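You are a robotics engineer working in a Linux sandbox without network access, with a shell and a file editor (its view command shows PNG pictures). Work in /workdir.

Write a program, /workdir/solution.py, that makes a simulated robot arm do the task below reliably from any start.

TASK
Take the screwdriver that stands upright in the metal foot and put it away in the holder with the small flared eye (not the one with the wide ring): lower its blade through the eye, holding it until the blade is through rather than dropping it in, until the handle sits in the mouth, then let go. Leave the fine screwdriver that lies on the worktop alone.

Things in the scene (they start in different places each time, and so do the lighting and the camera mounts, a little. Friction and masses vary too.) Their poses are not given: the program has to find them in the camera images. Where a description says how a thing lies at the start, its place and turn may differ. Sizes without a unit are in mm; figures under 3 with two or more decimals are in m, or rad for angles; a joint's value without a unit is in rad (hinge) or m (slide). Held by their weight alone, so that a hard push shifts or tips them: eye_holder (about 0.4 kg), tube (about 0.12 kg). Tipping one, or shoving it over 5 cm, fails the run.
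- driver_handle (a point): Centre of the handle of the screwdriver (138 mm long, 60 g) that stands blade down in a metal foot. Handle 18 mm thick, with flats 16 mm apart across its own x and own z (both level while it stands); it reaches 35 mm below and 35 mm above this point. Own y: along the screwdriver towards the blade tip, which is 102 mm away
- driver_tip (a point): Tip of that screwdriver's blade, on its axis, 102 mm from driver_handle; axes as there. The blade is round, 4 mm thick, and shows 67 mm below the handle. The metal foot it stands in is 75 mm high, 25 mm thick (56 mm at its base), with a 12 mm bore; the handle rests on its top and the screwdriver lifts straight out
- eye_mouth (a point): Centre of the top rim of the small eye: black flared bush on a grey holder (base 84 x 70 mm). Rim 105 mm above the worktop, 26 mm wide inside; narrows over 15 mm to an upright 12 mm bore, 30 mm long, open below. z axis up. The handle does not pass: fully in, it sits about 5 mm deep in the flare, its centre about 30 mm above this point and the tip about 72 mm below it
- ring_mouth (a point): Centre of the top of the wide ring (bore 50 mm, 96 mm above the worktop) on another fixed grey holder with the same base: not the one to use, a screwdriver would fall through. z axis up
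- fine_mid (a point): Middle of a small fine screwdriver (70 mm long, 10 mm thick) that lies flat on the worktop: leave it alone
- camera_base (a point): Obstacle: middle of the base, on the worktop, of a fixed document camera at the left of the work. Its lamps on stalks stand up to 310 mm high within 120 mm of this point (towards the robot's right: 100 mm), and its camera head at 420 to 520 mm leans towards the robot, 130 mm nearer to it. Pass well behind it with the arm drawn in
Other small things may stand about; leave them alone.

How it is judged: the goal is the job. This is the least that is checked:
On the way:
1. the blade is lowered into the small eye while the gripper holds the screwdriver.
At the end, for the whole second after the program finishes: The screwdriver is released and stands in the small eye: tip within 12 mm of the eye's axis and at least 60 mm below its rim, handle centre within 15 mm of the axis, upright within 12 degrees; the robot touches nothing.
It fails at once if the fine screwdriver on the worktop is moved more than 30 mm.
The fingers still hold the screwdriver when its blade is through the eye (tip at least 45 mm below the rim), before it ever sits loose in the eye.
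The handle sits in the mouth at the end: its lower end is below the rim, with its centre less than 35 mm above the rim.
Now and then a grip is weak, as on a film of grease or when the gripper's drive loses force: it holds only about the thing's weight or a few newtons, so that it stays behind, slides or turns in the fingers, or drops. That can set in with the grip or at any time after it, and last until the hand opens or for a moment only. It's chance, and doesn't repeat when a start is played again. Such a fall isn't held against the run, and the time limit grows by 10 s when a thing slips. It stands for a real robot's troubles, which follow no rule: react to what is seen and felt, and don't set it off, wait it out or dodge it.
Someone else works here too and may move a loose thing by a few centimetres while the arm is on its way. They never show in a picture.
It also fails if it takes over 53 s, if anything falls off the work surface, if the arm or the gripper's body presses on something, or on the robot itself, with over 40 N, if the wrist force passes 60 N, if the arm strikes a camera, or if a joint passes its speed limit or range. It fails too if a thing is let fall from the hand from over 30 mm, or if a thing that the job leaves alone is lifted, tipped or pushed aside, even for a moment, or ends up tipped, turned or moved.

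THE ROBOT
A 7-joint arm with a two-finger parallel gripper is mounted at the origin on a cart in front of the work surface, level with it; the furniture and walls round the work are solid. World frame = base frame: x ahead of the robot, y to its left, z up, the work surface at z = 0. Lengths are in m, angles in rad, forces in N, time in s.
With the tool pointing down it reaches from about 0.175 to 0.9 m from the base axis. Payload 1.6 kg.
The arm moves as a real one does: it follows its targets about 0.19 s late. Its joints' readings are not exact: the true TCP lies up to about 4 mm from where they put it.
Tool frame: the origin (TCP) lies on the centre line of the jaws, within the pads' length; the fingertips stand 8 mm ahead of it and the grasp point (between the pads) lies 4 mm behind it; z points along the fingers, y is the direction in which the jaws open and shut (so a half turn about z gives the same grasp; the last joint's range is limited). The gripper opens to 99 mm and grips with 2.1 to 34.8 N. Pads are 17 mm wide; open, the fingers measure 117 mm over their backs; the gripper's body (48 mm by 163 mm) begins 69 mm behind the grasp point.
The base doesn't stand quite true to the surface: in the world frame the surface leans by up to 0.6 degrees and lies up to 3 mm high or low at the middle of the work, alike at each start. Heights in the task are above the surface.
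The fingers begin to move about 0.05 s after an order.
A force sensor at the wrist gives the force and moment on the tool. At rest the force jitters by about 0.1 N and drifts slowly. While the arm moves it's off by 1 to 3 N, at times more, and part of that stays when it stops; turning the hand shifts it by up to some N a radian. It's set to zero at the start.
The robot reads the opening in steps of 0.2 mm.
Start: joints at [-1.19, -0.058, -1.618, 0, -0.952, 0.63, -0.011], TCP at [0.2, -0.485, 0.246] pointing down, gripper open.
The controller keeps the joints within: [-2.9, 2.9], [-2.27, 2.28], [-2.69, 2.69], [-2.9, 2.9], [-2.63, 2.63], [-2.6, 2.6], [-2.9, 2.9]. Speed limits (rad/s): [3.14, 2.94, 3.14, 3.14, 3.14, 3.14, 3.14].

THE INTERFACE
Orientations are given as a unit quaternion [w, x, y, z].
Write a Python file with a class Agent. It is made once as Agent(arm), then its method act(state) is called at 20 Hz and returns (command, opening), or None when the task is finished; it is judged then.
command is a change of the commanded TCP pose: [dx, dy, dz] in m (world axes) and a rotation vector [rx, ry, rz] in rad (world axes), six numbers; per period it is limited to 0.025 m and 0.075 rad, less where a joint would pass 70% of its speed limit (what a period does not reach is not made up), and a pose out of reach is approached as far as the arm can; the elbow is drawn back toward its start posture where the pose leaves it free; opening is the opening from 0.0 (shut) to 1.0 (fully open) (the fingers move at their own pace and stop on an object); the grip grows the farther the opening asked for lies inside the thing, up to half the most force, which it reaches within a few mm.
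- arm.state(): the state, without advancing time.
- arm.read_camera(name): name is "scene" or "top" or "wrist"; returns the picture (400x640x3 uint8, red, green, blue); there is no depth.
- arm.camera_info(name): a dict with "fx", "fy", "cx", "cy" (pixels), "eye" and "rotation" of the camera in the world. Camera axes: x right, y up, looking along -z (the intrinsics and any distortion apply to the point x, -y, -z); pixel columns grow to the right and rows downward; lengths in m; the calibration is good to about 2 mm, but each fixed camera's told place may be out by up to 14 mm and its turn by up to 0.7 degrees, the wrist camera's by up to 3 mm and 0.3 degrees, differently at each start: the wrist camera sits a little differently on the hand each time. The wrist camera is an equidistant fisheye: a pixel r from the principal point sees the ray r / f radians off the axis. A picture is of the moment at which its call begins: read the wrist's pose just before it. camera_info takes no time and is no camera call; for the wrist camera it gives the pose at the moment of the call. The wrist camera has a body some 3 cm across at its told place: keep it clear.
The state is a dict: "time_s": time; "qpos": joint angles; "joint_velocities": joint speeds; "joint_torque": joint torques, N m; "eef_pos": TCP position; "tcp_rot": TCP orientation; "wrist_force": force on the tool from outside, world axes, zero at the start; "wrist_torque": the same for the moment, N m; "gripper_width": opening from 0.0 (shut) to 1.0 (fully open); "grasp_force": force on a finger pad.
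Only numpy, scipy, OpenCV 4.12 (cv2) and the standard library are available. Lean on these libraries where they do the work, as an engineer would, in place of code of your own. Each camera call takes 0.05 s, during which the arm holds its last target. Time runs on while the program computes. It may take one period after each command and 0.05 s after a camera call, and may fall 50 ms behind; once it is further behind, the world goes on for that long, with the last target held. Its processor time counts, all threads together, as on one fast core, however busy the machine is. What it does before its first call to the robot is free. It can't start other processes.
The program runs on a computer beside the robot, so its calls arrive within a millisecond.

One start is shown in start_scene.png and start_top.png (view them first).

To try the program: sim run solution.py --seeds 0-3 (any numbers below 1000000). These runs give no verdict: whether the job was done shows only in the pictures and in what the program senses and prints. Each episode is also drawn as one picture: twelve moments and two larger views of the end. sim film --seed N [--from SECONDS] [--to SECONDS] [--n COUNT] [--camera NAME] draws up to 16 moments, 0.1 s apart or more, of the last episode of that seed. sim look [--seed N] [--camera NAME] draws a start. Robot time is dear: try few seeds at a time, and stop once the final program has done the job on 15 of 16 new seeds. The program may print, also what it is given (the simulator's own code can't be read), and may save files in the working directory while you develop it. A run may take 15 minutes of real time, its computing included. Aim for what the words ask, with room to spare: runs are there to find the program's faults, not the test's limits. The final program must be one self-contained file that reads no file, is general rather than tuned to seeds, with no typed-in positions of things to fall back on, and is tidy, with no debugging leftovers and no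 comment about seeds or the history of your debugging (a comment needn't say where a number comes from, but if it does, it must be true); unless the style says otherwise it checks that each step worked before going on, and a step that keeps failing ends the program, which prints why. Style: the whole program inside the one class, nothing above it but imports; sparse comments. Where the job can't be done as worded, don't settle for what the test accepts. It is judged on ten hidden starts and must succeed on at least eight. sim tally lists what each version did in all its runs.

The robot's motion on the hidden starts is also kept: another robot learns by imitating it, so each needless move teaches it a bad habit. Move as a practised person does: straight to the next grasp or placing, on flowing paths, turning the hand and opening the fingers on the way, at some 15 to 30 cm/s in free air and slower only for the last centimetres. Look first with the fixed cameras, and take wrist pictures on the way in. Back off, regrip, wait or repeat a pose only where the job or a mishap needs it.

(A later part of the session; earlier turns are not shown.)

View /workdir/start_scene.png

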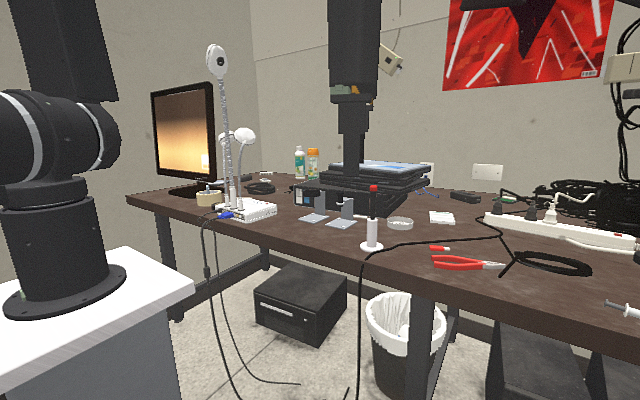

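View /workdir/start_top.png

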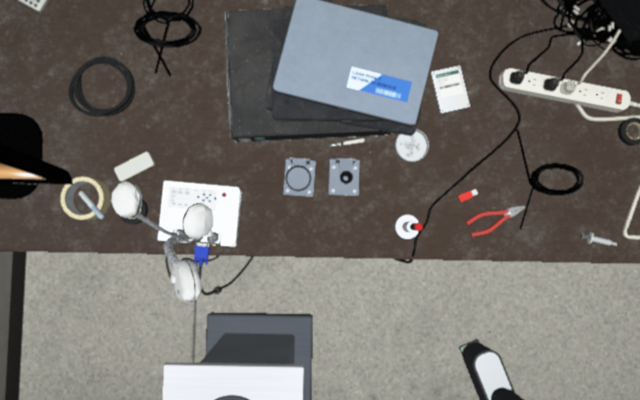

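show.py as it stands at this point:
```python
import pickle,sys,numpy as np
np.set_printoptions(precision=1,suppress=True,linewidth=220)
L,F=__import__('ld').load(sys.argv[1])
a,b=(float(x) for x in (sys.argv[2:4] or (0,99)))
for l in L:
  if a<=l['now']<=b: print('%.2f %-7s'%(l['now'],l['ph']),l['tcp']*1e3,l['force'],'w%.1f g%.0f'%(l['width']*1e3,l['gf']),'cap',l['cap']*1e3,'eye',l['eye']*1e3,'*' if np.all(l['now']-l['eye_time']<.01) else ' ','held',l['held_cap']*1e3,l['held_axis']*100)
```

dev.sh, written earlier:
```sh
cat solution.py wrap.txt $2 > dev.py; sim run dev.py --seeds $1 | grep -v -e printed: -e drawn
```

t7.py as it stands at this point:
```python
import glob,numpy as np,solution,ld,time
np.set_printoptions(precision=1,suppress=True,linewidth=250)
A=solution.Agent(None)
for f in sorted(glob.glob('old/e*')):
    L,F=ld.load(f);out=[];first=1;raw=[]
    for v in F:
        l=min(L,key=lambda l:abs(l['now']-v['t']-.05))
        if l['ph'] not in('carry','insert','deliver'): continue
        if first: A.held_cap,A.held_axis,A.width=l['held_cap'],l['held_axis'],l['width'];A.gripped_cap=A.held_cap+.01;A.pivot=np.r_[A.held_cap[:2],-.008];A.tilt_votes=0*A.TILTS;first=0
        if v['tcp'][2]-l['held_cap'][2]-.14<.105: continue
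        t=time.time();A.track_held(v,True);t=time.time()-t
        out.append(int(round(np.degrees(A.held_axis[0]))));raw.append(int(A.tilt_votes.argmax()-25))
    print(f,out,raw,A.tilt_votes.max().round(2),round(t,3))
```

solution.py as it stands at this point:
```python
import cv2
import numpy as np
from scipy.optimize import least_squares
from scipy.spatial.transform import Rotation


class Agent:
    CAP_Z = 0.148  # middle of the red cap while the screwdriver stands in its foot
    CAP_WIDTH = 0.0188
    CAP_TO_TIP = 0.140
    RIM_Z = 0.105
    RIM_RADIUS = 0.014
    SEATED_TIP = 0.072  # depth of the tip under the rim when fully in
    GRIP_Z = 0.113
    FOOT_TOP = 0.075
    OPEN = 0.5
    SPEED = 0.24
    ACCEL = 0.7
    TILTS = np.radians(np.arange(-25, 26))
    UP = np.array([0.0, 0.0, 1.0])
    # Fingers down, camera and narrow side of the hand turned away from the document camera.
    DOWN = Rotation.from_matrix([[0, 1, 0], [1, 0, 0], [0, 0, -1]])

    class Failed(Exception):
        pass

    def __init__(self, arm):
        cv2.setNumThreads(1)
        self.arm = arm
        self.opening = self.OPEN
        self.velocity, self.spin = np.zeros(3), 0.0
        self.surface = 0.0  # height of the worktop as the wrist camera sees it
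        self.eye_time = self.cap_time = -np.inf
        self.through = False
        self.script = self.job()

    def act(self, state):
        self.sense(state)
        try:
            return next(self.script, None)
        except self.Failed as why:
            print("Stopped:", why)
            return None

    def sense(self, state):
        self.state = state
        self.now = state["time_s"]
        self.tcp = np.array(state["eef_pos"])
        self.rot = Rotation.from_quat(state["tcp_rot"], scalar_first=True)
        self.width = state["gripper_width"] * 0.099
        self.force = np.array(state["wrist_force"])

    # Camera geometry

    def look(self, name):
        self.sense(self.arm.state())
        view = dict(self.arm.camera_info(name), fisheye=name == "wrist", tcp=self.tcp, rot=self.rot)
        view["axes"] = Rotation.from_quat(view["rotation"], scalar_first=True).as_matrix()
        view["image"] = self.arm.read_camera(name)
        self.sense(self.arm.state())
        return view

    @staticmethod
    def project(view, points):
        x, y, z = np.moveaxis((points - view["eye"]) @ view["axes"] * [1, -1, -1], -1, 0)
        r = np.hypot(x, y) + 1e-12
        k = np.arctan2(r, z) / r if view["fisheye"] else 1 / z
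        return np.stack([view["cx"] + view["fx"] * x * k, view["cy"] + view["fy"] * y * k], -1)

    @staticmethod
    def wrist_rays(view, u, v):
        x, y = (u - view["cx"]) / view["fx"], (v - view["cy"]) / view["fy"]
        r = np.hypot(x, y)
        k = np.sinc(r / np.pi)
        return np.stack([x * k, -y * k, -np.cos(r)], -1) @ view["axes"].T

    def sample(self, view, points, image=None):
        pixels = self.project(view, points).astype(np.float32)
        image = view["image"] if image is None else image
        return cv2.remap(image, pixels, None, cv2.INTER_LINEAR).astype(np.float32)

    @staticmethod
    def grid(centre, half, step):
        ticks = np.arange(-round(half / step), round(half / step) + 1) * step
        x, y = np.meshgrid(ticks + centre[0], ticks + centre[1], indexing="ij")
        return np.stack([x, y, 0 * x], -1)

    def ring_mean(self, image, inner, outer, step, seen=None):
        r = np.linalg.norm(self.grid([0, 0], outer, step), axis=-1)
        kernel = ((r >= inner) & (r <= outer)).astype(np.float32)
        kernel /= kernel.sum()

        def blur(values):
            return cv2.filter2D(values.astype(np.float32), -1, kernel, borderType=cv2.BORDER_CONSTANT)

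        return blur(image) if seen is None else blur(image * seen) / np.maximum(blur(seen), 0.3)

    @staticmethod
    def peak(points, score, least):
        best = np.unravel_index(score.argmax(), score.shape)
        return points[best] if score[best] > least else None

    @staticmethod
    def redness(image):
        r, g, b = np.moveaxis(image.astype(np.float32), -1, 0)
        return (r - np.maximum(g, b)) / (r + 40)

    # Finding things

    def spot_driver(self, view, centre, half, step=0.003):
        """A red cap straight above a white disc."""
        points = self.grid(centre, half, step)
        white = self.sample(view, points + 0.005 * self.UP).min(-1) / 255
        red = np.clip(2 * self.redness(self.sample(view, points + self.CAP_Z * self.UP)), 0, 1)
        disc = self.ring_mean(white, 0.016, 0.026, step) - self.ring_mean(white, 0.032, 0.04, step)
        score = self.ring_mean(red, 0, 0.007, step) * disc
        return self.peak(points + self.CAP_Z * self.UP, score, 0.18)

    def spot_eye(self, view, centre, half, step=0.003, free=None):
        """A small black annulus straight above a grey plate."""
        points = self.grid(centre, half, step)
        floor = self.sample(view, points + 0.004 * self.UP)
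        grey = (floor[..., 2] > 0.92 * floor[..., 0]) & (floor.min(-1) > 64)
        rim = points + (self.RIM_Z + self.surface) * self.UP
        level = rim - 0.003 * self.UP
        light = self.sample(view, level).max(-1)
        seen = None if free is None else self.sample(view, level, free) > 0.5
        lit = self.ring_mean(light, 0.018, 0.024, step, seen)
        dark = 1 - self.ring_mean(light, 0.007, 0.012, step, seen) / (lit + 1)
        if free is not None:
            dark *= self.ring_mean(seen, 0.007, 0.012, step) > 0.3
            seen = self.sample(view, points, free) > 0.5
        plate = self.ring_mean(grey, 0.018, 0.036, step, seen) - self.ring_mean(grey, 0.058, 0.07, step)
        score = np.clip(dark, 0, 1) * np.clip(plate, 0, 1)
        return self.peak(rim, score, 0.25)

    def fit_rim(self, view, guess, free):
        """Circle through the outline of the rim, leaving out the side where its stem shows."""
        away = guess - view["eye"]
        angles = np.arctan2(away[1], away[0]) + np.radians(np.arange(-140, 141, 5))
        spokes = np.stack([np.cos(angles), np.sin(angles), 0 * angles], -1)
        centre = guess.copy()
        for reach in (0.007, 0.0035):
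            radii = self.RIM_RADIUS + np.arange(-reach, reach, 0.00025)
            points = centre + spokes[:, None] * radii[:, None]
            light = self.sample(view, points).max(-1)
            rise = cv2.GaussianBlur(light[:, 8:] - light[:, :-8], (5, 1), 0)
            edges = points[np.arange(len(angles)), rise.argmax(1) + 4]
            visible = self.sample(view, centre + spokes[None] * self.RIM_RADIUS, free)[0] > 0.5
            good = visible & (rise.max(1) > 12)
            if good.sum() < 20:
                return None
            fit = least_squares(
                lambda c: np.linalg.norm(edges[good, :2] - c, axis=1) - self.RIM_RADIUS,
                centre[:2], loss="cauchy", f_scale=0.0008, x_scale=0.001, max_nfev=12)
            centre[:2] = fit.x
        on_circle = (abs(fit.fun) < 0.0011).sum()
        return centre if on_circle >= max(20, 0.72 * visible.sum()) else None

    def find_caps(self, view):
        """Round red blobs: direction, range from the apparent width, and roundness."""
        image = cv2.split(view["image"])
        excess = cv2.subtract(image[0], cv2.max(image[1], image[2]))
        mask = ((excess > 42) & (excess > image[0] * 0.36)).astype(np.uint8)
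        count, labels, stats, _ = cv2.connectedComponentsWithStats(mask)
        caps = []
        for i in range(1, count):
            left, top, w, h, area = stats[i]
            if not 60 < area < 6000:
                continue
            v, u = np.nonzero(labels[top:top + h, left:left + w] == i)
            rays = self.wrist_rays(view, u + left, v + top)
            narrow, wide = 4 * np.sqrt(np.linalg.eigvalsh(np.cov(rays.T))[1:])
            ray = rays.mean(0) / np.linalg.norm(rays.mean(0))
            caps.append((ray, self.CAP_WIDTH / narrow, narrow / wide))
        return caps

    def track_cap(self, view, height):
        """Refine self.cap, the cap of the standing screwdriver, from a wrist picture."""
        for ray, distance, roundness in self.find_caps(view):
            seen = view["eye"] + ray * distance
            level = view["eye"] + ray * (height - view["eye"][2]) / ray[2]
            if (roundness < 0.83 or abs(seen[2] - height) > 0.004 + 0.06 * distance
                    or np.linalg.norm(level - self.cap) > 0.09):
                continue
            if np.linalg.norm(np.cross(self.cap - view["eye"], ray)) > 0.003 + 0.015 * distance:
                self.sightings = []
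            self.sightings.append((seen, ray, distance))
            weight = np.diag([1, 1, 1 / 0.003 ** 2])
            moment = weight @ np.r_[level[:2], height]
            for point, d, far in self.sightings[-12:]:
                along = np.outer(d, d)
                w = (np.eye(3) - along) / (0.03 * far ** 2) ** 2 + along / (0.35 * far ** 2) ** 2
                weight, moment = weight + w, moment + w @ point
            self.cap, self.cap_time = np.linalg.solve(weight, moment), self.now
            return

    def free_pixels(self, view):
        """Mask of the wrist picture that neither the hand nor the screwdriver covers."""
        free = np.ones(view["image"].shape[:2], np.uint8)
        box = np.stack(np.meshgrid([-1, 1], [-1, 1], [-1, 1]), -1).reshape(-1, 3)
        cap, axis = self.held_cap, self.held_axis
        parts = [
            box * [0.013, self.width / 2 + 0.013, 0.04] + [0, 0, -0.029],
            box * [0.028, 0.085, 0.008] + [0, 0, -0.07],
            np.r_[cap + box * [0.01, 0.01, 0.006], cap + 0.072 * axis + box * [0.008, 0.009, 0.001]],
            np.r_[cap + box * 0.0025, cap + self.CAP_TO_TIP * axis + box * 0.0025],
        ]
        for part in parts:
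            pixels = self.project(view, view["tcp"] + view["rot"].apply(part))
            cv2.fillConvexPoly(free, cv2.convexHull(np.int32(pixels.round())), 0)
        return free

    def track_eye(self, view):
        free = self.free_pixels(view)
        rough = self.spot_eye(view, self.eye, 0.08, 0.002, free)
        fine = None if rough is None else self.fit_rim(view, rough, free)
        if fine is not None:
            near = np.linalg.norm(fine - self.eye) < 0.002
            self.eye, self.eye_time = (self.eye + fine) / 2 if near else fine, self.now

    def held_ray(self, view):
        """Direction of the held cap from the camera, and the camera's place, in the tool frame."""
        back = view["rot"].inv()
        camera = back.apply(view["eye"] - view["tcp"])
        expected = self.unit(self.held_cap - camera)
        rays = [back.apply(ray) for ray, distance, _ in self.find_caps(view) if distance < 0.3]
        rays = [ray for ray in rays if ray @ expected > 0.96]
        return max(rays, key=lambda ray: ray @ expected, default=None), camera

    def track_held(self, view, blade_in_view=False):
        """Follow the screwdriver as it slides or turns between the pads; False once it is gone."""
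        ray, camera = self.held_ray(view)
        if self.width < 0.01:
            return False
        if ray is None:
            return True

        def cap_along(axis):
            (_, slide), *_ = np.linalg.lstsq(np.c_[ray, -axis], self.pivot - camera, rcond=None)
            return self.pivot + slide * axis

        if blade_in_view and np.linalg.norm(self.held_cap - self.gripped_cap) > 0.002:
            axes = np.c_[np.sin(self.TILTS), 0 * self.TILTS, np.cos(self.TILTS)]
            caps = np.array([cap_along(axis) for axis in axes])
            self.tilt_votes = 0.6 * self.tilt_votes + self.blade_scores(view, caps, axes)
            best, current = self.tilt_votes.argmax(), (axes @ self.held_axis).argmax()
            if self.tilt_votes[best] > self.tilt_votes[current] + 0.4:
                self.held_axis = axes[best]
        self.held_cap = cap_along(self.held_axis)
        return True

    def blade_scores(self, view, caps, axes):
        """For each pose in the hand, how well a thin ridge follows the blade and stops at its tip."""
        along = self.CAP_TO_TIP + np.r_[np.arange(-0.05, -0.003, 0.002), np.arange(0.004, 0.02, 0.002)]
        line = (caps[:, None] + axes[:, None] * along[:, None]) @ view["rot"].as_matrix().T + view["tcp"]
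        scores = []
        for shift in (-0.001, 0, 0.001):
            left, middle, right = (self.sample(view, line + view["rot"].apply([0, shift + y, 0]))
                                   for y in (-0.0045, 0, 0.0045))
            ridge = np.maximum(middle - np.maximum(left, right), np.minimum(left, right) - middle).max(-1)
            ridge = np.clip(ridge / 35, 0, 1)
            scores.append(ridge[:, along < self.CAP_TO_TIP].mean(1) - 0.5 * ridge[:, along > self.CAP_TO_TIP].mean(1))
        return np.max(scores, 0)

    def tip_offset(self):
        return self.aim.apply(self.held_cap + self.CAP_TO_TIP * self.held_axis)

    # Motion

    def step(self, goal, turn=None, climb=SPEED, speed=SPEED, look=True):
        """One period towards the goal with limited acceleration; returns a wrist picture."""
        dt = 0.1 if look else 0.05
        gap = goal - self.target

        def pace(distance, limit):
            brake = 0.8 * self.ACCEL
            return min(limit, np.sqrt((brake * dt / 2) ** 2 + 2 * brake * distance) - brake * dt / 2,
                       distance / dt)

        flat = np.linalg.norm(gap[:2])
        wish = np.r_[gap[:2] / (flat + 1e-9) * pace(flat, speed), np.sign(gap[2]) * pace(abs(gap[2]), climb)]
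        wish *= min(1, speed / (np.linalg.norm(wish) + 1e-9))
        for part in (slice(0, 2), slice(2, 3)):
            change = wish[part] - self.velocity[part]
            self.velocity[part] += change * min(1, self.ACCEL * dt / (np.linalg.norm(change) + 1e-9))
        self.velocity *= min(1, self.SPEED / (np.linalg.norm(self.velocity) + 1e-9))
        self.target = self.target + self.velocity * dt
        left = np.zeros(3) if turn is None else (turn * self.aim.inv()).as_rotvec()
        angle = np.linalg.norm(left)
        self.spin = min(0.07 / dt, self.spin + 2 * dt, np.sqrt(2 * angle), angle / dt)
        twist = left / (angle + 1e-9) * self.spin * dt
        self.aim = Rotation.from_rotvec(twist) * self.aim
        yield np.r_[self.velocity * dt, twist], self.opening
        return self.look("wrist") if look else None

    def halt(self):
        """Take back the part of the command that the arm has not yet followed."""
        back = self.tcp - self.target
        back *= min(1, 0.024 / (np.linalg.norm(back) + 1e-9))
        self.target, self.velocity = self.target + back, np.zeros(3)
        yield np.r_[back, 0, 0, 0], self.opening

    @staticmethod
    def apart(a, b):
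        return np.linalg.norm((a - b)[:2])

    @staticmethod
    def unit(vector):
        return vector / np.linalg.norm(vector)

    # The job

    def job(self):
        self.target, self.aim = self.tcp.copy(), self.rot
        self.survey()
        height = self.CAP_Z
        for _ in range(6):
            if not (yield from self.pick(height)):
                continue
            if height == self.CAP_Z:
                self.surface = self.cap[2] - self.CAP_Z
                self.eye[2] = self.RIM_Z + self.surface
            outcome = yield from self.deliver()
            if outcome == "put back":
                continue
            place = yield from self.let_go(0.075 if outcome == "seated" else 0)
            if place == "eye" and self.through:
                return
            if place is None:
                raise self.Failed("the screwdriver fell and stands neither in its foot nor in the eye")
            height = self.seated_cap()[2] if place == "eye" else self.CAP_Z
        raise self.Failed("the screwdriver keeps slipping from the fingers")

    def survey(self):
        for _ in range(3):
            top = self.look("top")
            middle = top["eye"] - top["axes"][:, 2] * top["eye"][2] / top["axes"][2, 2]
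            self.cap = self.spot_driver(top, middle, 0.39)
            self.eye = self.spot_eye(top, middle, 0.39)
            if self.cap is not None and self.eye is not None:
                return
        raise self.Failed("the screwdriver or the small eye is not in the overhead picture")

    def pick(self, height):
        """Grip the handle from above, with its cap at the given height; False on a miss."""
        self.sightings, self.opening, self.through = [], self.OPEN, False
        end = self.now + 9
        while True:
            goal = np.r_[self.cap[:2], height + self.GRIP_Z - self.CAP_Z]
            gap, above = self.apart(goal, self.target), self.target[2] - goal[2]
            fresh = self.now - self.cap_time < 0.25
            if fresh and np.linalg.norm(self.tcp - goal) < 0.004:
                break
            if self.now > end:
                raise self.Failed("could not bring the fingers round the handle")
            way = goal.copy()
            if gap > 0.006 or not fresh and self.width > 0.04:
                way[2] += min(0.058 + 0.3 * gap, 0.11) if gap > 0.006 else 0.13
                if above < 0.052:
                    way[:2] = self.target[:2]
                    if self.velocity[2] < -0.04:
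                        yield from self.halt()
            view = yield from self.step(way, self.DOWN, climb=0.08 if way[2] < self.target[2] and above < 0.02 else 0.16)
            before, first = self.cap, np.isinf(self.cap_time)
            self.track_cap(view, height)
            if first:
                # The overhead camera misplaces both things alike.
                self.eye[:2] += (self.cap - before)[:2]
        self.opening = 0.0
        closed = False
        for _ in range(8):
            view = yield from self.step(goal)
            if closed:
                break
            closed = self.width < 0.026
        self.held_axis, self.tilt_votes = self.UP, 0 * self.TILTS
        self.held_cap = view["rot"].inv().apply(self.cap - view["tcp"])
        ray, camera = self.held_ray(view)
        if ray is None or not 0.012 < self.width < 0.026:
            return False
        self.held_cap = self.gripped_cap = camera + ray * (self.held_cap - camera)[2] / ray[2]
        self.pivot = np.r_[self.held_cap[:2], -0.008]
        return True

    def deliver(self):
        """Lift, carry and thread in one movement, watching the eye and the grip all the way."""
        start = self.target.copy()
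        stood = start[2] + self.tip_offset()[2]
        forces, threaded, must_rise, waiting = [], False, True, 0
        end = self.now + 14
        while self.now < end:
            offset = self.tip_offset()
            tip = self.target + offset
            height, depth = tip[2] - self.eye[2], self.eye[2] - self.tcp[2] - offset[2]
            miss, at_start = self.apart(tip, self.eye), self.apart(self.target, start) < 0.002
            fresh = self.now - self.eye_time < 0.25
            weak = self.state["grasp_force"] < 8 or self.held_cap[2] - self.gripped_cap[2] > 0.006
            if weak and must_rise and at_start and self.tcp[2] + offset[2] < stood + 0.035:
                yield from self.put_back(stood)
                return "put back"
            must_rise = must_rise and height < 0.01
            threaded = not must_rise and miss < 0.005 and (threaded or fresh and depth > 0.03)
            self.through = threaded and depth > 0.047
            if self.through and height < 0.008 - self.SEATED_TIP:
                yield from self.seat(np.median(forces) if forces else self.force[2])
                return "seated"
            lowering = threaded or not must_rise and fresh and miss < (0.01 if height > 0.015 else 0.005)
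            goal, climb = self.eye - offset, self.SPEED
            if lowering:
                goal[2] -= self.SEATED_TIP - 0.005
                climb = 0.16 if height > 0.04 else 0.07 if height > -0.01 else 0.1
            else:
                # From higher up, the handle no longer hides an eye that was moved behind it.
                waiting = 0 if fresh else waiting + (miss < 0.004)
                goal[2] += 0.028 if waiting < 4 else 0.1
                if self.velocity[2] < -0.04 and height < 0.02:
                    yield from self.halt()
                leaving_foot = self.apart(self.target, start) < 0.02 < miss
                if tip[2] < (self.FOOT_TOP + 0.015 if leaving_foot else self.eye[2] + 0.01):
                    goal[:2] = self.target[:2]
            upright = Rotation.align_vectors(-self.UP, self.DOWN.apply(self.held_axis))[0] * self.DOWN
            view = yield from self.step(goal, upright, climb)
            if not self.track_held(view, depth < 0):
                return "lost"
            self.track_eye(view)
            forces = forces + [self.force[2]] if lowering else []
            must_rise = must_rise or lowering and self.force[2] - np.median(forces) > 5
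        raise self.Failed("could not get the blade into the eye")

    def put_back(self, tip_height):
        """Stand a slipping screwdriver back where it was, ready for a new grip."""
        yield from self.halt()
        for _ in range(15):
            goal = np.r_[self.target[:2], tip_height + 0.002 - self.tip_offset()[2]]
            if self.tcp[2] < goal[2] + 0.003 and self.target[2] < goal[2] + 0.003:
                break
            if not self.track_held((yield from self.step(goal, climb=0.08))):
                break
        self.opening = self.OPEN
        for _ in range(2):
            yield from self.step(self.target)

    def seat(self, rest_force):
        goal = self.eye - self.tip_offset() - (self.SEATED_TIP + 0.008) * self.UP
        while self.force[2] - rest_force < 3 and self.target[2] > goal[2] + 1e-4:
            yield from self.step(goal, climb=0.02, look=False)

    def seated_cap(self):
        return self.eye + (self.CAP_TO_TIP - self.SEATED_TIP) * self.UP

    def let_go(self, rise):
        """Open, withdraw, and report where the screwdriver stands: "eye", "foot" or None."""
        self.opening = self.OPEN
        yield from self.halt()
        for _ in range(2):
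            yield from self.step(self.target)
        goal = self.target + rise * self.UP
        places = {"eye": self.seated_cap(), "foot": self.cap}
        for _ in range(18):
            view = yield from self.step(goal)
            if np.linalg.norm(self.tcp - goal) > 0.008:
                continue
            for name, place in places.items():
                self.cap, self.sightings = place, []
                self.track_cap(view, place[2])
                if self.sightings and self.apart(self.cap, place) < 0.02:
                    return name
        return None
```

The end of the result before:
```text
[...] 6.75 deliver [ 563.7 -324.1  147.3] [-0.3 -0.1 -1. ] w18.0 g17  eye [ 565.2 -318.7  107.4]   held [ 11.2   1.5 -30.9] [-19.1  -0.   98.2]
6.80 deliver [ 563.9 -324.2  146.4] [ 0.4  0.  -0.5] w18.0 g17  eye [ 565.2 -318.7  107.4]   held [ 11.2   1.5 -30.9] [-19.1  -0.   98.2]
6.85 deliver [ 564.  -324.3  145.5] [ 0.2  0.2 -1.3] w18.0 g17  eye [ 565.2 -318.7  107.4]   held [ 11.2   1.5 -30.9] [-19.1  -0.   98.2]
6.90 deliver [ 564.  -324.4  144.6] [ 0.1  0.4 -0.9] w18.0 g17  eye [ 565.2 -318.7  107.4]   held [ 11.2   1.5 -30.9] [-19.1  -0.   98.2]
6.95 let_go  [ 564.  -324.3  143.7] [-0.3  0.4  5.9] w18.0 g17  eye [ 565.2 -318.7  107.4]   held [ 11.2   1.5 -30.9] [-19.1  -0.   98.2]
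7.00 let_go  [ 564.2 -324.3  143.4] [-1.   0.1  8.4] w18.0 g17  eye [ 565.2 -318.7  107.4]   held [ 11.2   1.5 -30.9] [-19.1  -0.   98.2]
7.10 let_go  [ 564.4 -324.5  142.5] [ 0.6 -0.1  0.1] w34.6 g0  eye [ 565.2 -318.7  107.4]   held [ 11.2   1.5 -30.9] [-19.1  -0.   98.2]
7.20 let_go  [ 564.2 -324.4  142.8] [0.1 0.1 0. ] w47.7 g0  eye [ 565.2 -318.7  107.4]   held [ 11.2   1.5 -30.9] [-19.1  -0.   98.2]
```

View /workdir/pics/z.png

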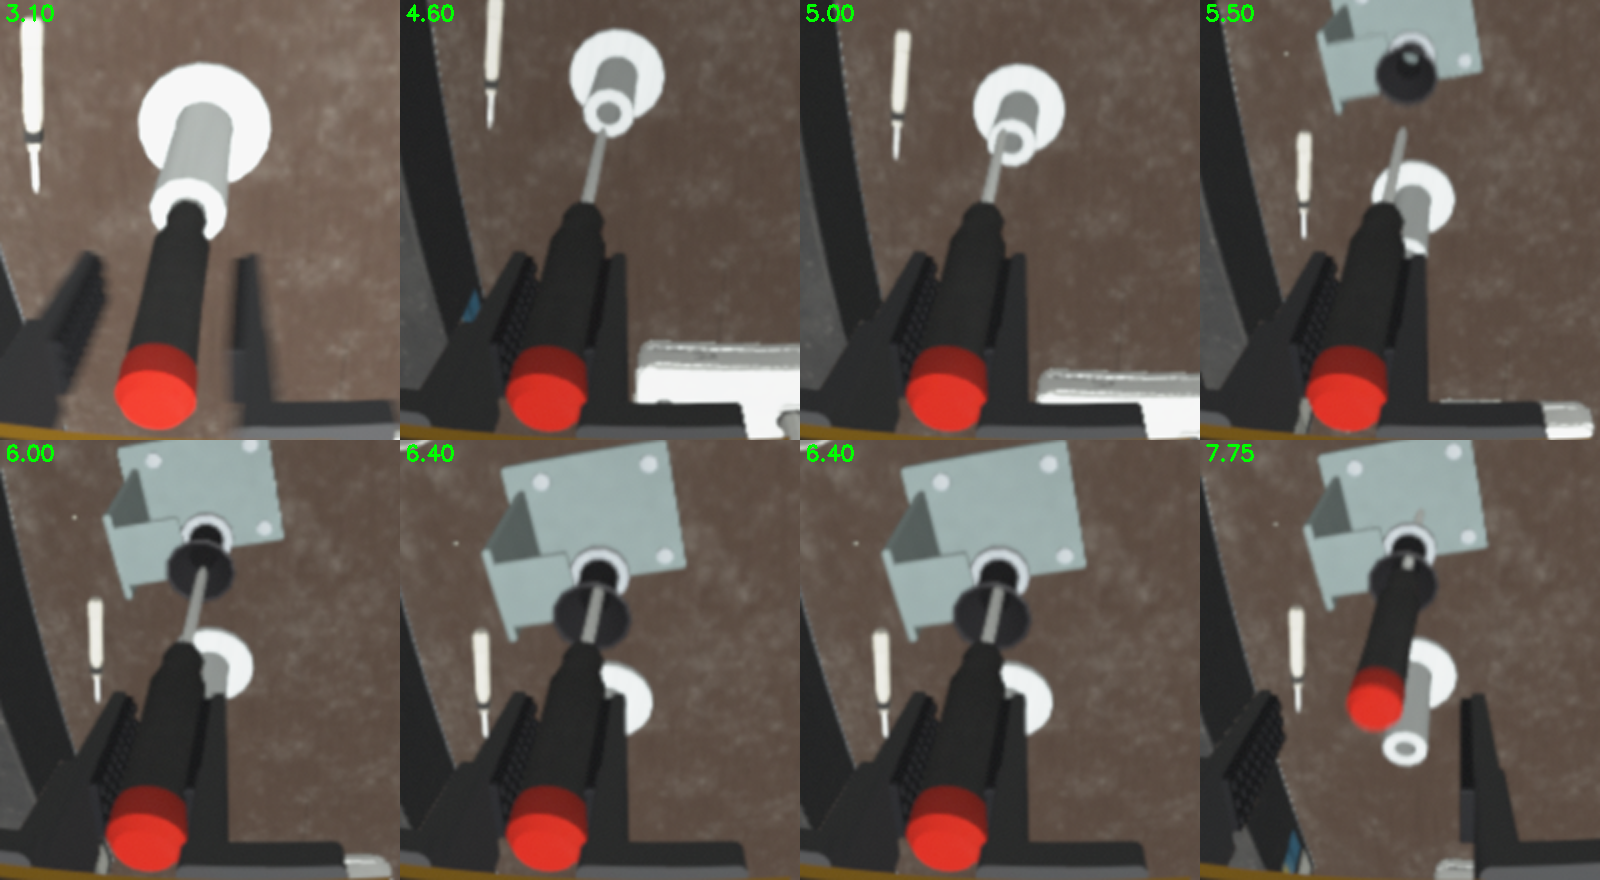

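```bash
cd /workdir; python3 - <<'E'
s=open('solution.py').read()
def rep(a,b):
    global s
    assert a in s,a
    s=s.replace(a,b)
rep('''        self.held_cap = cap_along(self.held_axis)
        return True
''','''        self.held_cap = cap_along(self.held_axis)
        return self.held_cap[2] < 0.016
''')
rep("0.6 * self.tilt_votes","0.8 * self.tilt_votes")
rep("self.tilt_votes[current] + 0.4","self.tilt_votes[current] + 0.5")
rep("not fresh and self.width > 0.04:","not fresh and self.width > 0.048:")
rep('''        while self.force[2] - rest_force < 3 and self.target[2] > goal[2] + 1e-4:
            yield''','''        while self.target[2] > goal[2] + 1e-4:
            if self.force[2] - rest_force > (3 if self.tcp[2] < goal[2] + 0.016 else 7):
                return
            yield''')
rep('''            view = yield from self.step(way, self.DOWN, climb=0.08 if way[2] < self.target[2] and above < 0.02 else 0.16)
''','''            arriving = above < 0.02 and way[2] < self.target[2]
            view = yield from self.step(way, self.DOWN, climb=0.08 if arriving else 0.16)
''')
rep('''            scores.append(ridge[:, along < self.CAP_TO_TIP].mean(1) - 0.5 * ridge[:, along > self.CAP_TO_TIP].mean(1))
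''','''            scores.append(ridge[:, on_blade].mean(1) - 0.5 * ridge[:, ~on_blade].mean(1))
''')
rep("        scores = []\n","        on_blade, scores = along < self.CAP_TO_TIP, []\n")
rep('''    def seat(self, rest_force):
''','''    def seat(self, rest_force):
        """Lower the last millimetres until the mouth bears the handle."""
''')
rep("def step(self, goal, turn=None, climb=SPEED, speed=SPEED, look=True)","def step(self, goal, turn=None, climb=SPEED, look=True)")
rep("pace(flat, speed), np.sign(gap[2]) * pace(abs(gap[2]), climb)]","pace(flat, self.SPEED),\n                     np.sign(gap[2]) * pace(abs(gap[2]), climb)]")
rep("min(1, speed / (","min(1, self.SPEED / (")
open('solution.py','w').write(s)
E
sed -i "s/sorted(glob.glob('old\/e\*'))/sorted(glob.glob('old\/e*'))+['d\/e8931970']/" t7.py; python3 t7.py | cut -c1-200
sed "s/%s/eye/; s/tip\[2\]<.085/tip[2]<.115/; s/s.fired<.25/s.fired<.35/" inj.txt > i.txt; sh dev.sh 27 i.txt
cat > i.txt <<'E'

B2=Agent
class Agent(B2):
    lied=False
    def track_cap(s,v,h):
        super().track_cap(v,h)
        if not s.lied and s.sightings and s.apart(s.tcp,s.cap)<.15:
            s.lied=True; s.until=None
        if s.lied and s.until is None:
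            s.cap=s.cap*[0,0,1]+np.r_[s.__dict__.setdefault('fake',s.cap[:2]+[.012,-.025]),0]; s.cap_time=s.now; s.sightings=[]
            if s.tcp[2]<.175: s.until=s.now; print('truth from',s.now)
E
sh dev.sh 28 i.txt
```

```text
old/e18042333.pkl [0, 0, 0, 0, 0, 0, 0, 0, 0, 0] [3, 0, 0, 0, 0, 0, -1, -1, -1, -1] 3.69 0.007
old/e18045940.pkl [0, 0, 0, 0, 0, 0, 0, 0, 0, 0, 0, 0, 0, 0, 0, 0, 0, 0, 0, 0, 0] [0, -1, 0, -1, -1, -1, -1, -1, -1, -1, -1, -1, -1, 0, 0, 0, 0, -1, -1, -1, 0] 4.57 0.006
old/e18055574.pkl [0, 0, 0, 0, 0, 0, 0, 0, 0, 0, 0, 0, 0, 0, 0, 0, 0, 0] [0, 0, 0, -1, 0, 0, 3, 1, 0, 0, 0, 0, 0, 0, 0, -1, -1, -1] 4.46 0.007
old/e18187417.pkl [0, 0, 0, 0, 0, 0, 0, 0, 0, 0] [3, 3, 3, 3, 0, 0, 0, -1, -1, -1] 3.8 0.007
old/e18190903.pkl [0, 0, 0, 0, 0, 0, 0, 0, 0, 0, 0, 0, 0] [-1, -3, 3, 3, -1, -1, -1, -1, -1, -1, -1, -1, -1] 4.2 0.007
old/e18194262.pkl [0, 3, 3, 3, -3, -3, -3, -3, -1, -1, -1, -1, -1, -1, -1, -1, -1, -1, -1, -1] [2, 3, -3, -7, -3, -2, -2, -1, -1, -1, -1, -1, -2, -2, -2, -1, -2, -1, -1, -1] 4.28 0.007
old/e18220894.pkl [0, 0, 0, 0, 0, 0, 0, 0, 0, 0, 0, 0, 0, 0, 0, 0, 0, 0, 0, 0, 0, 0, 0, 0] [0, -1, -1, -1, -1, -1, -1, -1, -1, 0, -1, -1, -1, -1, -1, -1, 0, 0, 0, 0, -1, -1, -1, 0] 4.16 0.007
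old/e18221402.pkl [] [] 0.0 0.007
old/e18249945.pkl [0, 0, 0, 0, 0, 0, 0, 0, 0, 0, 0, 0, -1, -1, -1] [-1, -1, -1, -1, -1, -1, -1, -1, -1, -1, -1, -1, -1, -1, -1] 4.22 0.006
old/e18261132.pkl [0, 0, 0, 0, 0, 0, 0, 0, 0, -1, -1, -1, -1, -1, -1, -1, -1, -1] [3, -8, 4, -1, -1, -1, -1, -1, -1, -1, -1, -1, -1, -1, -2, -2, -1, -1] 4.57 0.009
old/e18280131.pkl [0, 0, 0, 3, 3, 3, -1, -1, -1, -1, -1, -1] [3, 3, 3, 3, 2, -1, -1, -1, -1, -1, -1, -1] 4.22 0.006
d/e8931970 [-9, -9, -9, -9, -9, -9, -9, -9, -9, -9, -9, -9, -9, -9, -9, -9, -9, -9, -11, -11] [-9, -10, -10, -10, -10, -10, -10, -9, -9, -9, -8, -8, -4, -9, -10, -10, -11, -11, -11, -11] 3.6 0.006
seed 27: ran (8.45 s, 0.05 s of it while the program computed)
  peaks (forces smoothed over 0.04 s; joint_speed as a share of its limit): {'wrist_N': 1.88, 'joint_speed': 0.35}; upsets: ['eye_holder was moved 32 mm at 4.1 s']
    seated 6.2 [0. 0. 1.]
    lean 5.1 z 67.9 weak [5.6, 5.8, 5.9, 6.0] slide 42 d/e9043599 pick@0.1 deliver@2.8 let_go@6.2 -@7.2
1 run
seed 28: ran (9.87 s, 0.07 s of it while the program computed)
  peaks (forces smoothed over 0.04 s; joint_speed as a share of its limit): {'wrist_N': 4.26, 'joint_speed': 0.35}
    truth from 2.925
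    lean 1.1 z 68.1 weak [] slide -1 d/e9091916 pick@0.1 deliver@4.5 let_go@7.6 -@8.6
1 run
```

```bash
cd /workdir; S() { python3 show.py $@ | sed 's/cap \[[^]]*\]//' ; }; S d/e9043599 5.3 6.6; echo; python3 show.py d/e9091916 2.5 4.6 | cut -c1-100
```

```text
5.30 deliver [549.1 -84.5 222.9] [ 0.2  0.4 -0.5] w20.7 g17  eye [548.3 -81.9 104.7] * held [  1.1  -1.1 -33.4] [  0.   0. 100.]
5.40 deliver [548.9 -84.2 215.1] [-0.1 -0.3 -0.3] w20.7 g17  eye [548.2 -81.9 104.7] * held [  1.1  -1.1 -33.4] [  0.   0. 100.]
5.50 deliver [548.7 -84.  207.8] [-0.3 -0.9 -0.8] w25.6 g17  eye [548.2 -81.9 104.7] * held [  1.1  -1.1 -33.4] [  0.   0. 100.]
5.60 deliver [548.9 -83.9 200.9] [ 0.1 -0.6  1. ] w29.2 g0  eye [548.2 -81.9 104.7] * held [ 1.1 -1.1  8.5] [  0.   0. 100.]
5.65 deliver [549.  -83.9 196.8] [ 0.9 -0.2 -0. ] w29.5 g0  eye [548.2 -81.9 104.7]   held [ 1.1 -1.1  8.5] [  0.   0. 100.]
5.70 deliver [548.7 -83.8 192.8] [-0.  -0.4  0.1] w29.7 g0  eye [548.2 -81.9 104.7]   held [ 1.1 -1.1  8.5] [  0.   0. 100.]
5.75 deliver [548.4 -83.7 189.2] [-0.3  0.  -0.3] w29.7 g0  eye [548.2 -81.9 104.7]   held [ 1.1 -1.1  8.5] [  0.   0. 100.]
5.80 deliver [548.2 -83.6 186.4] [-0.9 -0.3  0. ] w29.7 g0  eye [548.2 -81.9 104.7]   held [ 1.1 -1.1  8.5] [  0.   0. 100.]
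5.85 deliver [548.3 -83.6 184.3] [ 0.  -0.5 -0.1] w29.7 g0  eye [548.2 -81.9 104.7]   held [ 1.1 -1.1  8.5] [  0.   0. 100.]
5.90 deliver [548.4 -83.6 183. ] [-0.3  0.   0.3] w23.8 g0  eye [548.2 -81.9 104.7]   held [ 1.1 -1.1  8.5] [  0.   0. 100.]
5.95 deliver [548.6 -83.6 181.9] [ 0.3 -0.2  0.3] w13.1 g0  eye [548.2 -81.9 104.7]   held [ 1.1 -1.1  8.5] [  0.   0. 100.]
6.00 deliver [548.8 -83.6 181. ] [0.1 0.3 0.2] w4.6 g0  eye [548.2 -81.9 104.7]   held [ 1.1 -1.1  8.5] [  0.   0. 100.]
6.05 deliver [548.9 -83.7 180. ] [-0.2 -0.4  0. ] w1.6 g0  eye [548.2 -81.9 104.7]   held [ 1.1 -1.1  8.5] [  0.   0. 100.]
6.10 deliver [548.9 -83.6 179. ] [-0.2 -0.   0.3] w0.6 g0  eye [548.2 -81.9 104.7]   held [ 1.1 -1.1  8.5] [  0.   0. 100.]
6.15 deliver [548.8 -83.7 178. ] [-0.3 -0.1  0.2] w0.5 g0  eye [548.2 -81.9 104.7]   held [ 1.1 -1.1  8.5] [  0.   0. 100.]
6.20 let_go  [548.8 -83.6 176.9] [ 0.  -0.4 -0.2] w0.5 g0  eye [548.2 -81.9 104.7]   held [ 1.1 -1.1  8.5] [  0.   0. 100.]
6.25 let_go  [548.7 -83.6 175.8] [ 0.1 -0.4  0. ] w0.5 g0  eye [548.2 -81.9 104.7]   held [ 1.1 -1.1  8.5] [  0.   0. 100.]
6.35 let_go  [548.4 -83.6 175.1] [-0.   0.1  0.1] w17.0 g0  eye [548.2 -81.9 104.7]   held [ 1.1 -1.1  8.5] [  0.   0. 100.]
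6.45 let_go  [548.4 -83.6 175.8] [-0.2  0.1 -0.4] w41.5 g0  eye [548.2 -81.9 104.7]   held [ 1.1 -1.1  8.5] [  0.   0. 100.]
6.55 let_go  [548.1 -83.7 177.1] [-0.5  0.5 -0.5] w48.6 g0  eye [548.2 -81.9 104.7]   held [ 1.1 -1.1  8.5] [  0.   0. 100.]

2.52 pick    [ 484.6 -101.6  179.5] [-1.2  0.2 -1. ] w49.6 g0 cap [ 504.5 -132.   147.9] eye [ 546.5
2.62 pick    [ 493.6 -102.   181.7] [0.6 0.8 1. ] w49.6 g0 cap [ 504.5 -132.   147.9] eye [ 546.5 -2
2.73 pick    [ 500.7 -108.4  182.1] [0.6 0.7 1. ] w49.6 g0 cap [ 504.5 -132.   148. ] eye [ 546.5 -2
2.83 pick    [ 503.  -118.8  179.1] [0.5 0.1 0.6] w49.6 g0 cap [ 504.5 -132.   147.9] eye [ 546.5 -2
2.92 pick    [ 503.4 -127.5  174.9] [-0.8  0.3 -0.2] w49.6 g0 cap [ 504.5 -132.   147.9] eye [ 546.5
3.02 pick    [ 504.7 -131.8  167.7] [-0.7  0.4  1.5] w49.6 g0 cap [ 492.8 -106.6  147.8] eye [ 546.5
3.08 pick    [ 505.  -132.6  161.7] [ 0.2 -0.2  0.1] w49.6 g0 cap [ 492.8 -106.6  147.8] eye [ 546.5
3.17 pick    [ 501.6 -132.   156.5] [ 0.2  0.5 -1.8] w49.6 g0 cap [ 492.9 -106.4  147.4] eye [ 546.5
3.27 pick    [ 503.4 -132.3  167.3] [ 1.7 -0.   0. ] w49.6 g0 cap [ 492.9 -106.2  147. ] eye [ 546.5
3.38 pick    [ 503.8 -129.2  177.3] [ 0.5 -1.   1.1] w49.6 g0 cap [ 492.9 -106.1  146.9] eye [ 546.5
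3.48 pick    [ 499.6 -120.5  179.4] [ 0.6  0.2 -0.1] w49.6 g0 cap [ 492.9 -106.1  146.9] eye [ 546.5
3.58 pick    [ 495.4 -112.5  176.1] [-0.2  0.4  0.8] w49.6 g0 cap [ 492.9 -106.   146.9] eye [ 546.5
3.67 pick    [ 493.5 -108.7  168. ] [-1.2  0.2  1.2] w49.6 g0 cap [ 492.9 -105.9  146.7] eye [ 546.5
3.77 pick    [ 493.2 -107.6  154.5] [ 0.6 -0.5 -0.3] w49.6 g0 cap [ 492.8 -105.7  146.5] eye [ 546.5
3.88 pick    [ 492.1 -107.1  138.5] [-0.7  0.9 -0.5] w49.6 g0 cap [ 492.8 -105.7  146.5] eye [ 546.5
3.98 pick    [ 491.4 -106.7  126.1] [-0.8 -0.4  0.5] w49.6 g0 cap [ 492.8 -105.5  146.2] eye [ 546.5
4.08 pick    [ 491.7 -106.7  118.3] [-0.1 -0.1  0.3] w49.6 g0 cap [ 492.8 -105.3  145.8] eye [ 546.5
4.17 pick    [ 492.  -106.6  114.9] [-0.1 -0.1  0.2] w49.6 g0 cap [ 492.8 -105.1  145.5] eye [ 546.5
4.28 pick    [ 492.6 -106.5  114.3] [-0.1 -0.1  0. ] w43.7 g0 cap [ 492.8 -105.1  145.5] eye [ 546.5
4.38 pick    [ 492.9 -106.3  114.1] [ 0.6 -0.5 -0.2] w20.7 g0 cap [ 492.8 -105.1  145.5] eye [ 546.5
4.47 deliver [ 492.9 -106.2  114. ] [-0.4 -0.3  2. ] w20.2 g17 cap [ 492.8 -105.1  145.5] eye [ 546.
4.58 deliver [ 492.9 -106.2  114.1] [-0.  -0.1 -0.8] w20.2 g17 cap [ 492.8 -105.1  145.5] eye [ 533.
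```

```bash
cd /workdir; python3 - <<'E'
s=open('solution.py').read()
def rep(a,b):
    global s
    assert a in s,a
    s=s.replace(a,b)
rep("return self.held_cap[2] < 0.016","return self.held_cap[2] < 0.016 or self.grip > 0.1")
rep("        self.state = state\n","")
rep('''        self.force = np.array(state["wrist_force"])
''','''        self.force = np.array(state["wrist_force"])
        self.grip = state["grasp_force"]
''')
rep('self.state["grasp_force"] < 8','self.grip < 8')
rep("self.through = threaded and depth > 0.047","self.through = threaded and (self.through or depth > 0.047 and self.grip > 0.1)")
open('solution.py','w').write(s)
E
sed "s/%s/eye/; s/tip\[2\]<.085/tip[2]<.115/; s/s.fired<.25/s.fired<.35/" inj.txt > i.txt; sh dev.sh 29 i.txt;  python3 show.py $(ls -d d/e* | tail -1) 5 12 | cut -c1-160 | awk 'NR%2'
```

```text
seed 29: ran (11.4 s, 0.05 s of it while the program computed)
  peaks (forces smoothed over 0.04 s; joint_speed as a share of its limit): {'wrist_N': 5.82, 'joint_speed': 0.35}
    lost 5.4 [0. 0. 1.]
    seated 9.2 [0. 0. 1.]
    lean 1.7 z 67.9 weak [5.3] slide -0 d/e9167438 pick@0.1 deliver@2.8 let_go@5.4 pick@5.8 deliver@6.7 let_go@9.2 -@10.1
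1 run
5.00 deliver [ 489.5 -133.2  221.9] [-0.4  0.  -0.6] w19.3 g16 cap [ 514.8 -371.9  151.6] eye [ 490.2 -130.7  108.6] * held [  1.6  -0.1 -37.3] [  0.   0. 100.]
5.20 deliver [ 489.5 -133.2  208.1] [0.1 0.1 0.3] w24.5 g16 cap [ 514.8 -371.9  151.6] eye [ 490.1 -131.   108.6] * held [  1.6  -0.1 -37.3] [  0.   0. 100.]
5.40 let_go  [ 489.5 -133.2  192.6] [0.5 0.  0.2] w29.7 g0 cap [ 514.8 -371.9  151.6] eye [ 490.1 -130.9  108.6]   held [ 1.6 -0.1 19.1] [  0.   0. 100.]
5.55 let_go  [ 488.6 -133.   187.2] [ 0.6 -0.3 -0.5] w44.2 g0 cap [ 514.8 -371.9  151.6] eye [ 490.1 -130.9  108.6]   held [ 1.6 -0.1 19.1] [  0.   0. 100.]
5.75 pick    [ 489.5 -133.8  193.1] [ 0.1 -0.4  0.3] w49.4 g0 cap [ 489.1 -130.5  176.4] eye [ 490.1 -130.9  108.6]   held [ 1.6 -0.1 19.1] [  0.   0. 100.]
5.95 pick    [ 489.1 -133.   189.2] [0.7 0.7 1. ] w49.6 g0 cap [ 489.  -130.5  176.2] eye [ 490.1 -130.9  108.6]   held [ 1.6 -0.1 19.1] [  0.   0. 100.]
6.15 pick    [ 487.8 -131.5  163.7] [-0.1 -0.1 -0.8] w49.6 g0 cap [ 488.9 -130.4  175.4] eye [ 490.1 -130.9  108.6]   held [ 1.6 -0.1 19.1] [  0.   0. 100.]
6.35 pick    [ 487.2 -131.1  145. ] [ 0.2  0.4 -0.2] w49.6 g0 cap [ 489.  -129.9  174.1] eye [ 490.1 -130.9  108.6]   held [ 1.6 -0.1 19.1] [  0.   0. 100.]
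6.55 pick    [ 488.4 -130.9  142.7] [0.6 0.  0.3] w20.4 g0 cap [ 489.  -129.9  174.1] eye [ 490.1 -130.9  108.6]   held [ 1.6 -0.1 19.1] [  0.   0. 100.]
6.75 deliver [ 488.7 -130.8  142.8] [ 0.4 -0.4 -0.8] w18.8 g17 cap [ 489.  -129.9  174.1] eye [ 490.1 -130.9  108.6]   held [  1.    0.1 -31.4] [  0.   0. 100.]
6.95 deliver [ 487.  -130.4  156.9] [ 0.8  0.9 -1.3] w18.8 g17 cap [ 489.  -129.9  174.1] eye [ 489.9 -130.7  108.6] * held [  1.    0.1 -31.4] [  0.   0. 100.]
7.15 deliver [ 489.1 -130.9  197.5] [ 0.9  0.1 -0.7] w18.8 g17 cap [ 489.  -129.9  174.1] eye [ 490.1 -130.2  108.6] * held [  1.    0.1 -31.6] [  0.   0. 100.]
7.35 deliver [ 489.5 -131.1  231.7] [ 0.5  0.3 -0.3] w18.8 g17 cap [ 489.  -129.9  174.1] eye [ 490.1 -130.2  108.6] * held [  1.    0.1 -31.5] [  0.   0. 100.]
7.55 deliver [ 489.7 -131.4  240.6] [ 0.5  0.1 -0.3] w18.8 g17 cap [ 489.  -129.9  174.1] eye [ 490.1 -130.4  108.6] * held [  1.    0.1 -31.5] [  0.   0. 100.]
7.75 deliver [ 488.8 -131.7  230.2] [-0.4 -1.4 -0.2] w18.8 g17 cap [ 489.  -129.9  174.1] eye [ 490.  -130.7  108.6] * held [  1.    0.1 -31.5] [  0.   0. 100.]
7.95 deliver [ 488.7 -132.2  216.6] [-0.6 -0.2 -0.8] w18.8 g17 cap [ 489.  -129.9  174.1] eye [ 490.  -130.9  108.6] * held [  1.    0.1 -31.5] [  0.   0. 100.]
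8.15 deliver [ 489.2 -132.6  201.3] [ 0.5 -1.5 -0.1] w18.8 g17 cap [ 489.  -129.9  174.1] eye [ 489.9 -131.   108.6] * held [  1.    0.1 -31.4] [  0.   0. 100.]
8.35 deliver [ 488.9 -132.7  181.4] [-0.5 -1.  -0.5] w18.8 g17 cap [ 489.  -129.9  174.1] eye [ 489.7 -131.   108.6] * held [  1.    0.1 -31.6] [  0.   0. 100.]
8.55 deliver [ 488.7 -132.7  161.8] [-0.8  0.4 -0.6] w18.8 g17 cap [ 489.  -129.9  174.1] eye [ 489.6 -131.   108.6] * held [  1.    0.1 -31.4] [  0.   0. 100.]
8.65 deliver [ 488.3 -132.6  154.4] [-0.1 -0.1 -2.1] w18.8 g17 cap [ 489.  -129.9  174.1] eye [ 489.6 -131.   108.6]   held [  1.    0.1 -31.4] [  0.   0. 100.]
8.75 deliver [ 488.4 -132.7  150.7] [ 0.3 -0.6 -1.1] w18.8 g17 cap [ 489.  -129.9  174.1] eye [ 489.6 -131.   108.6]   held [  1.    0.1 -31.4] [  0.   0. 100.]
8.85 deliver [ 488.9 -132.8  148.7] [ 0.3 -0.4 -0.2] w18.8 g17 cap [ 489.  -129.9  174.1] eye [ 489.6 -131.   108.6]   held [  1.    0.1 -31.4] [  0.   0. 100.]
8.95 deliver [ 489.  -132.8  146.8] [ 0.5  0.1 -0.3] w18.8 g17 cap [ 489.  -129.9  174.1] eye [ 489.6 -131.   108.6]   held [  1.    0.1 -31.4] [  0.   0. 100.]
9.05 deliver [ 488.8 -132.8  144.6] [-0.4  0.8  0.3] w18.8 g17 cap [ 489.  -129.9  174.1] eye [ 489.6 -131.   108.6]   held [  1.    0.1 -31.4] [  0.   0. 100.]
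9.15 let_go  [ 488.8 -132.8  142.6] [-0.6  1.6  3.3] w18.8 g17 cap [ 489.  -129.9  174.1] eye [ 489.6 -131.   108.6]   held [  1.    0.1 -31.4] [  0.   0. 100.]
9.30 let_go  [ 488.9 -133.2  141. ] [ 0.2  0.1 -0.1] w35.3 g0 cap [ 489.  -129.9  174.1] eye [ 489.6 -131.   108.6]   held [  1.    0.1 -31.4] [  0.   0. 100.]
9.50 let_go  [ 487.7 -133.4  142.5] [-0.  -0.3 -0.5] w49.2 g0 cap [ 489.  -129.9  174.1] eye [ 489.6 -131.   108.6]   held [  1.    0.1 -31.4] [  0.   0. 100.]
9.70 let_go  [ 487.4 -133.3  158.3] [ 0.2 -0.2 -0.6] w49.6 g0 cap [ 489.  -129.9  174.1] eye [ 489.6 -131.   108.6]   held [  1.    0.1 -31.4] [  0.   0. 100.]
9.90 let_go  [ 489.3 -133.9  194.3] [0.3 0.8 1.6] w49.6 g0 cap [ 489.  -129.9  174.1] eye [ 489.6 -131.   108.6]   held [  1.    0.1 -31.4] [  0.   0. 100.]
10.10 -       [ 488.9 -133.8  214.6] [ 0.3 -0.3  0.3] w49.6 g0 cap [ 488.1 -131.7  176.5] eye [ 489.6 -131.   108.6]   held [  1.    0.1 -31.4] [  0.   0. 100.]
```

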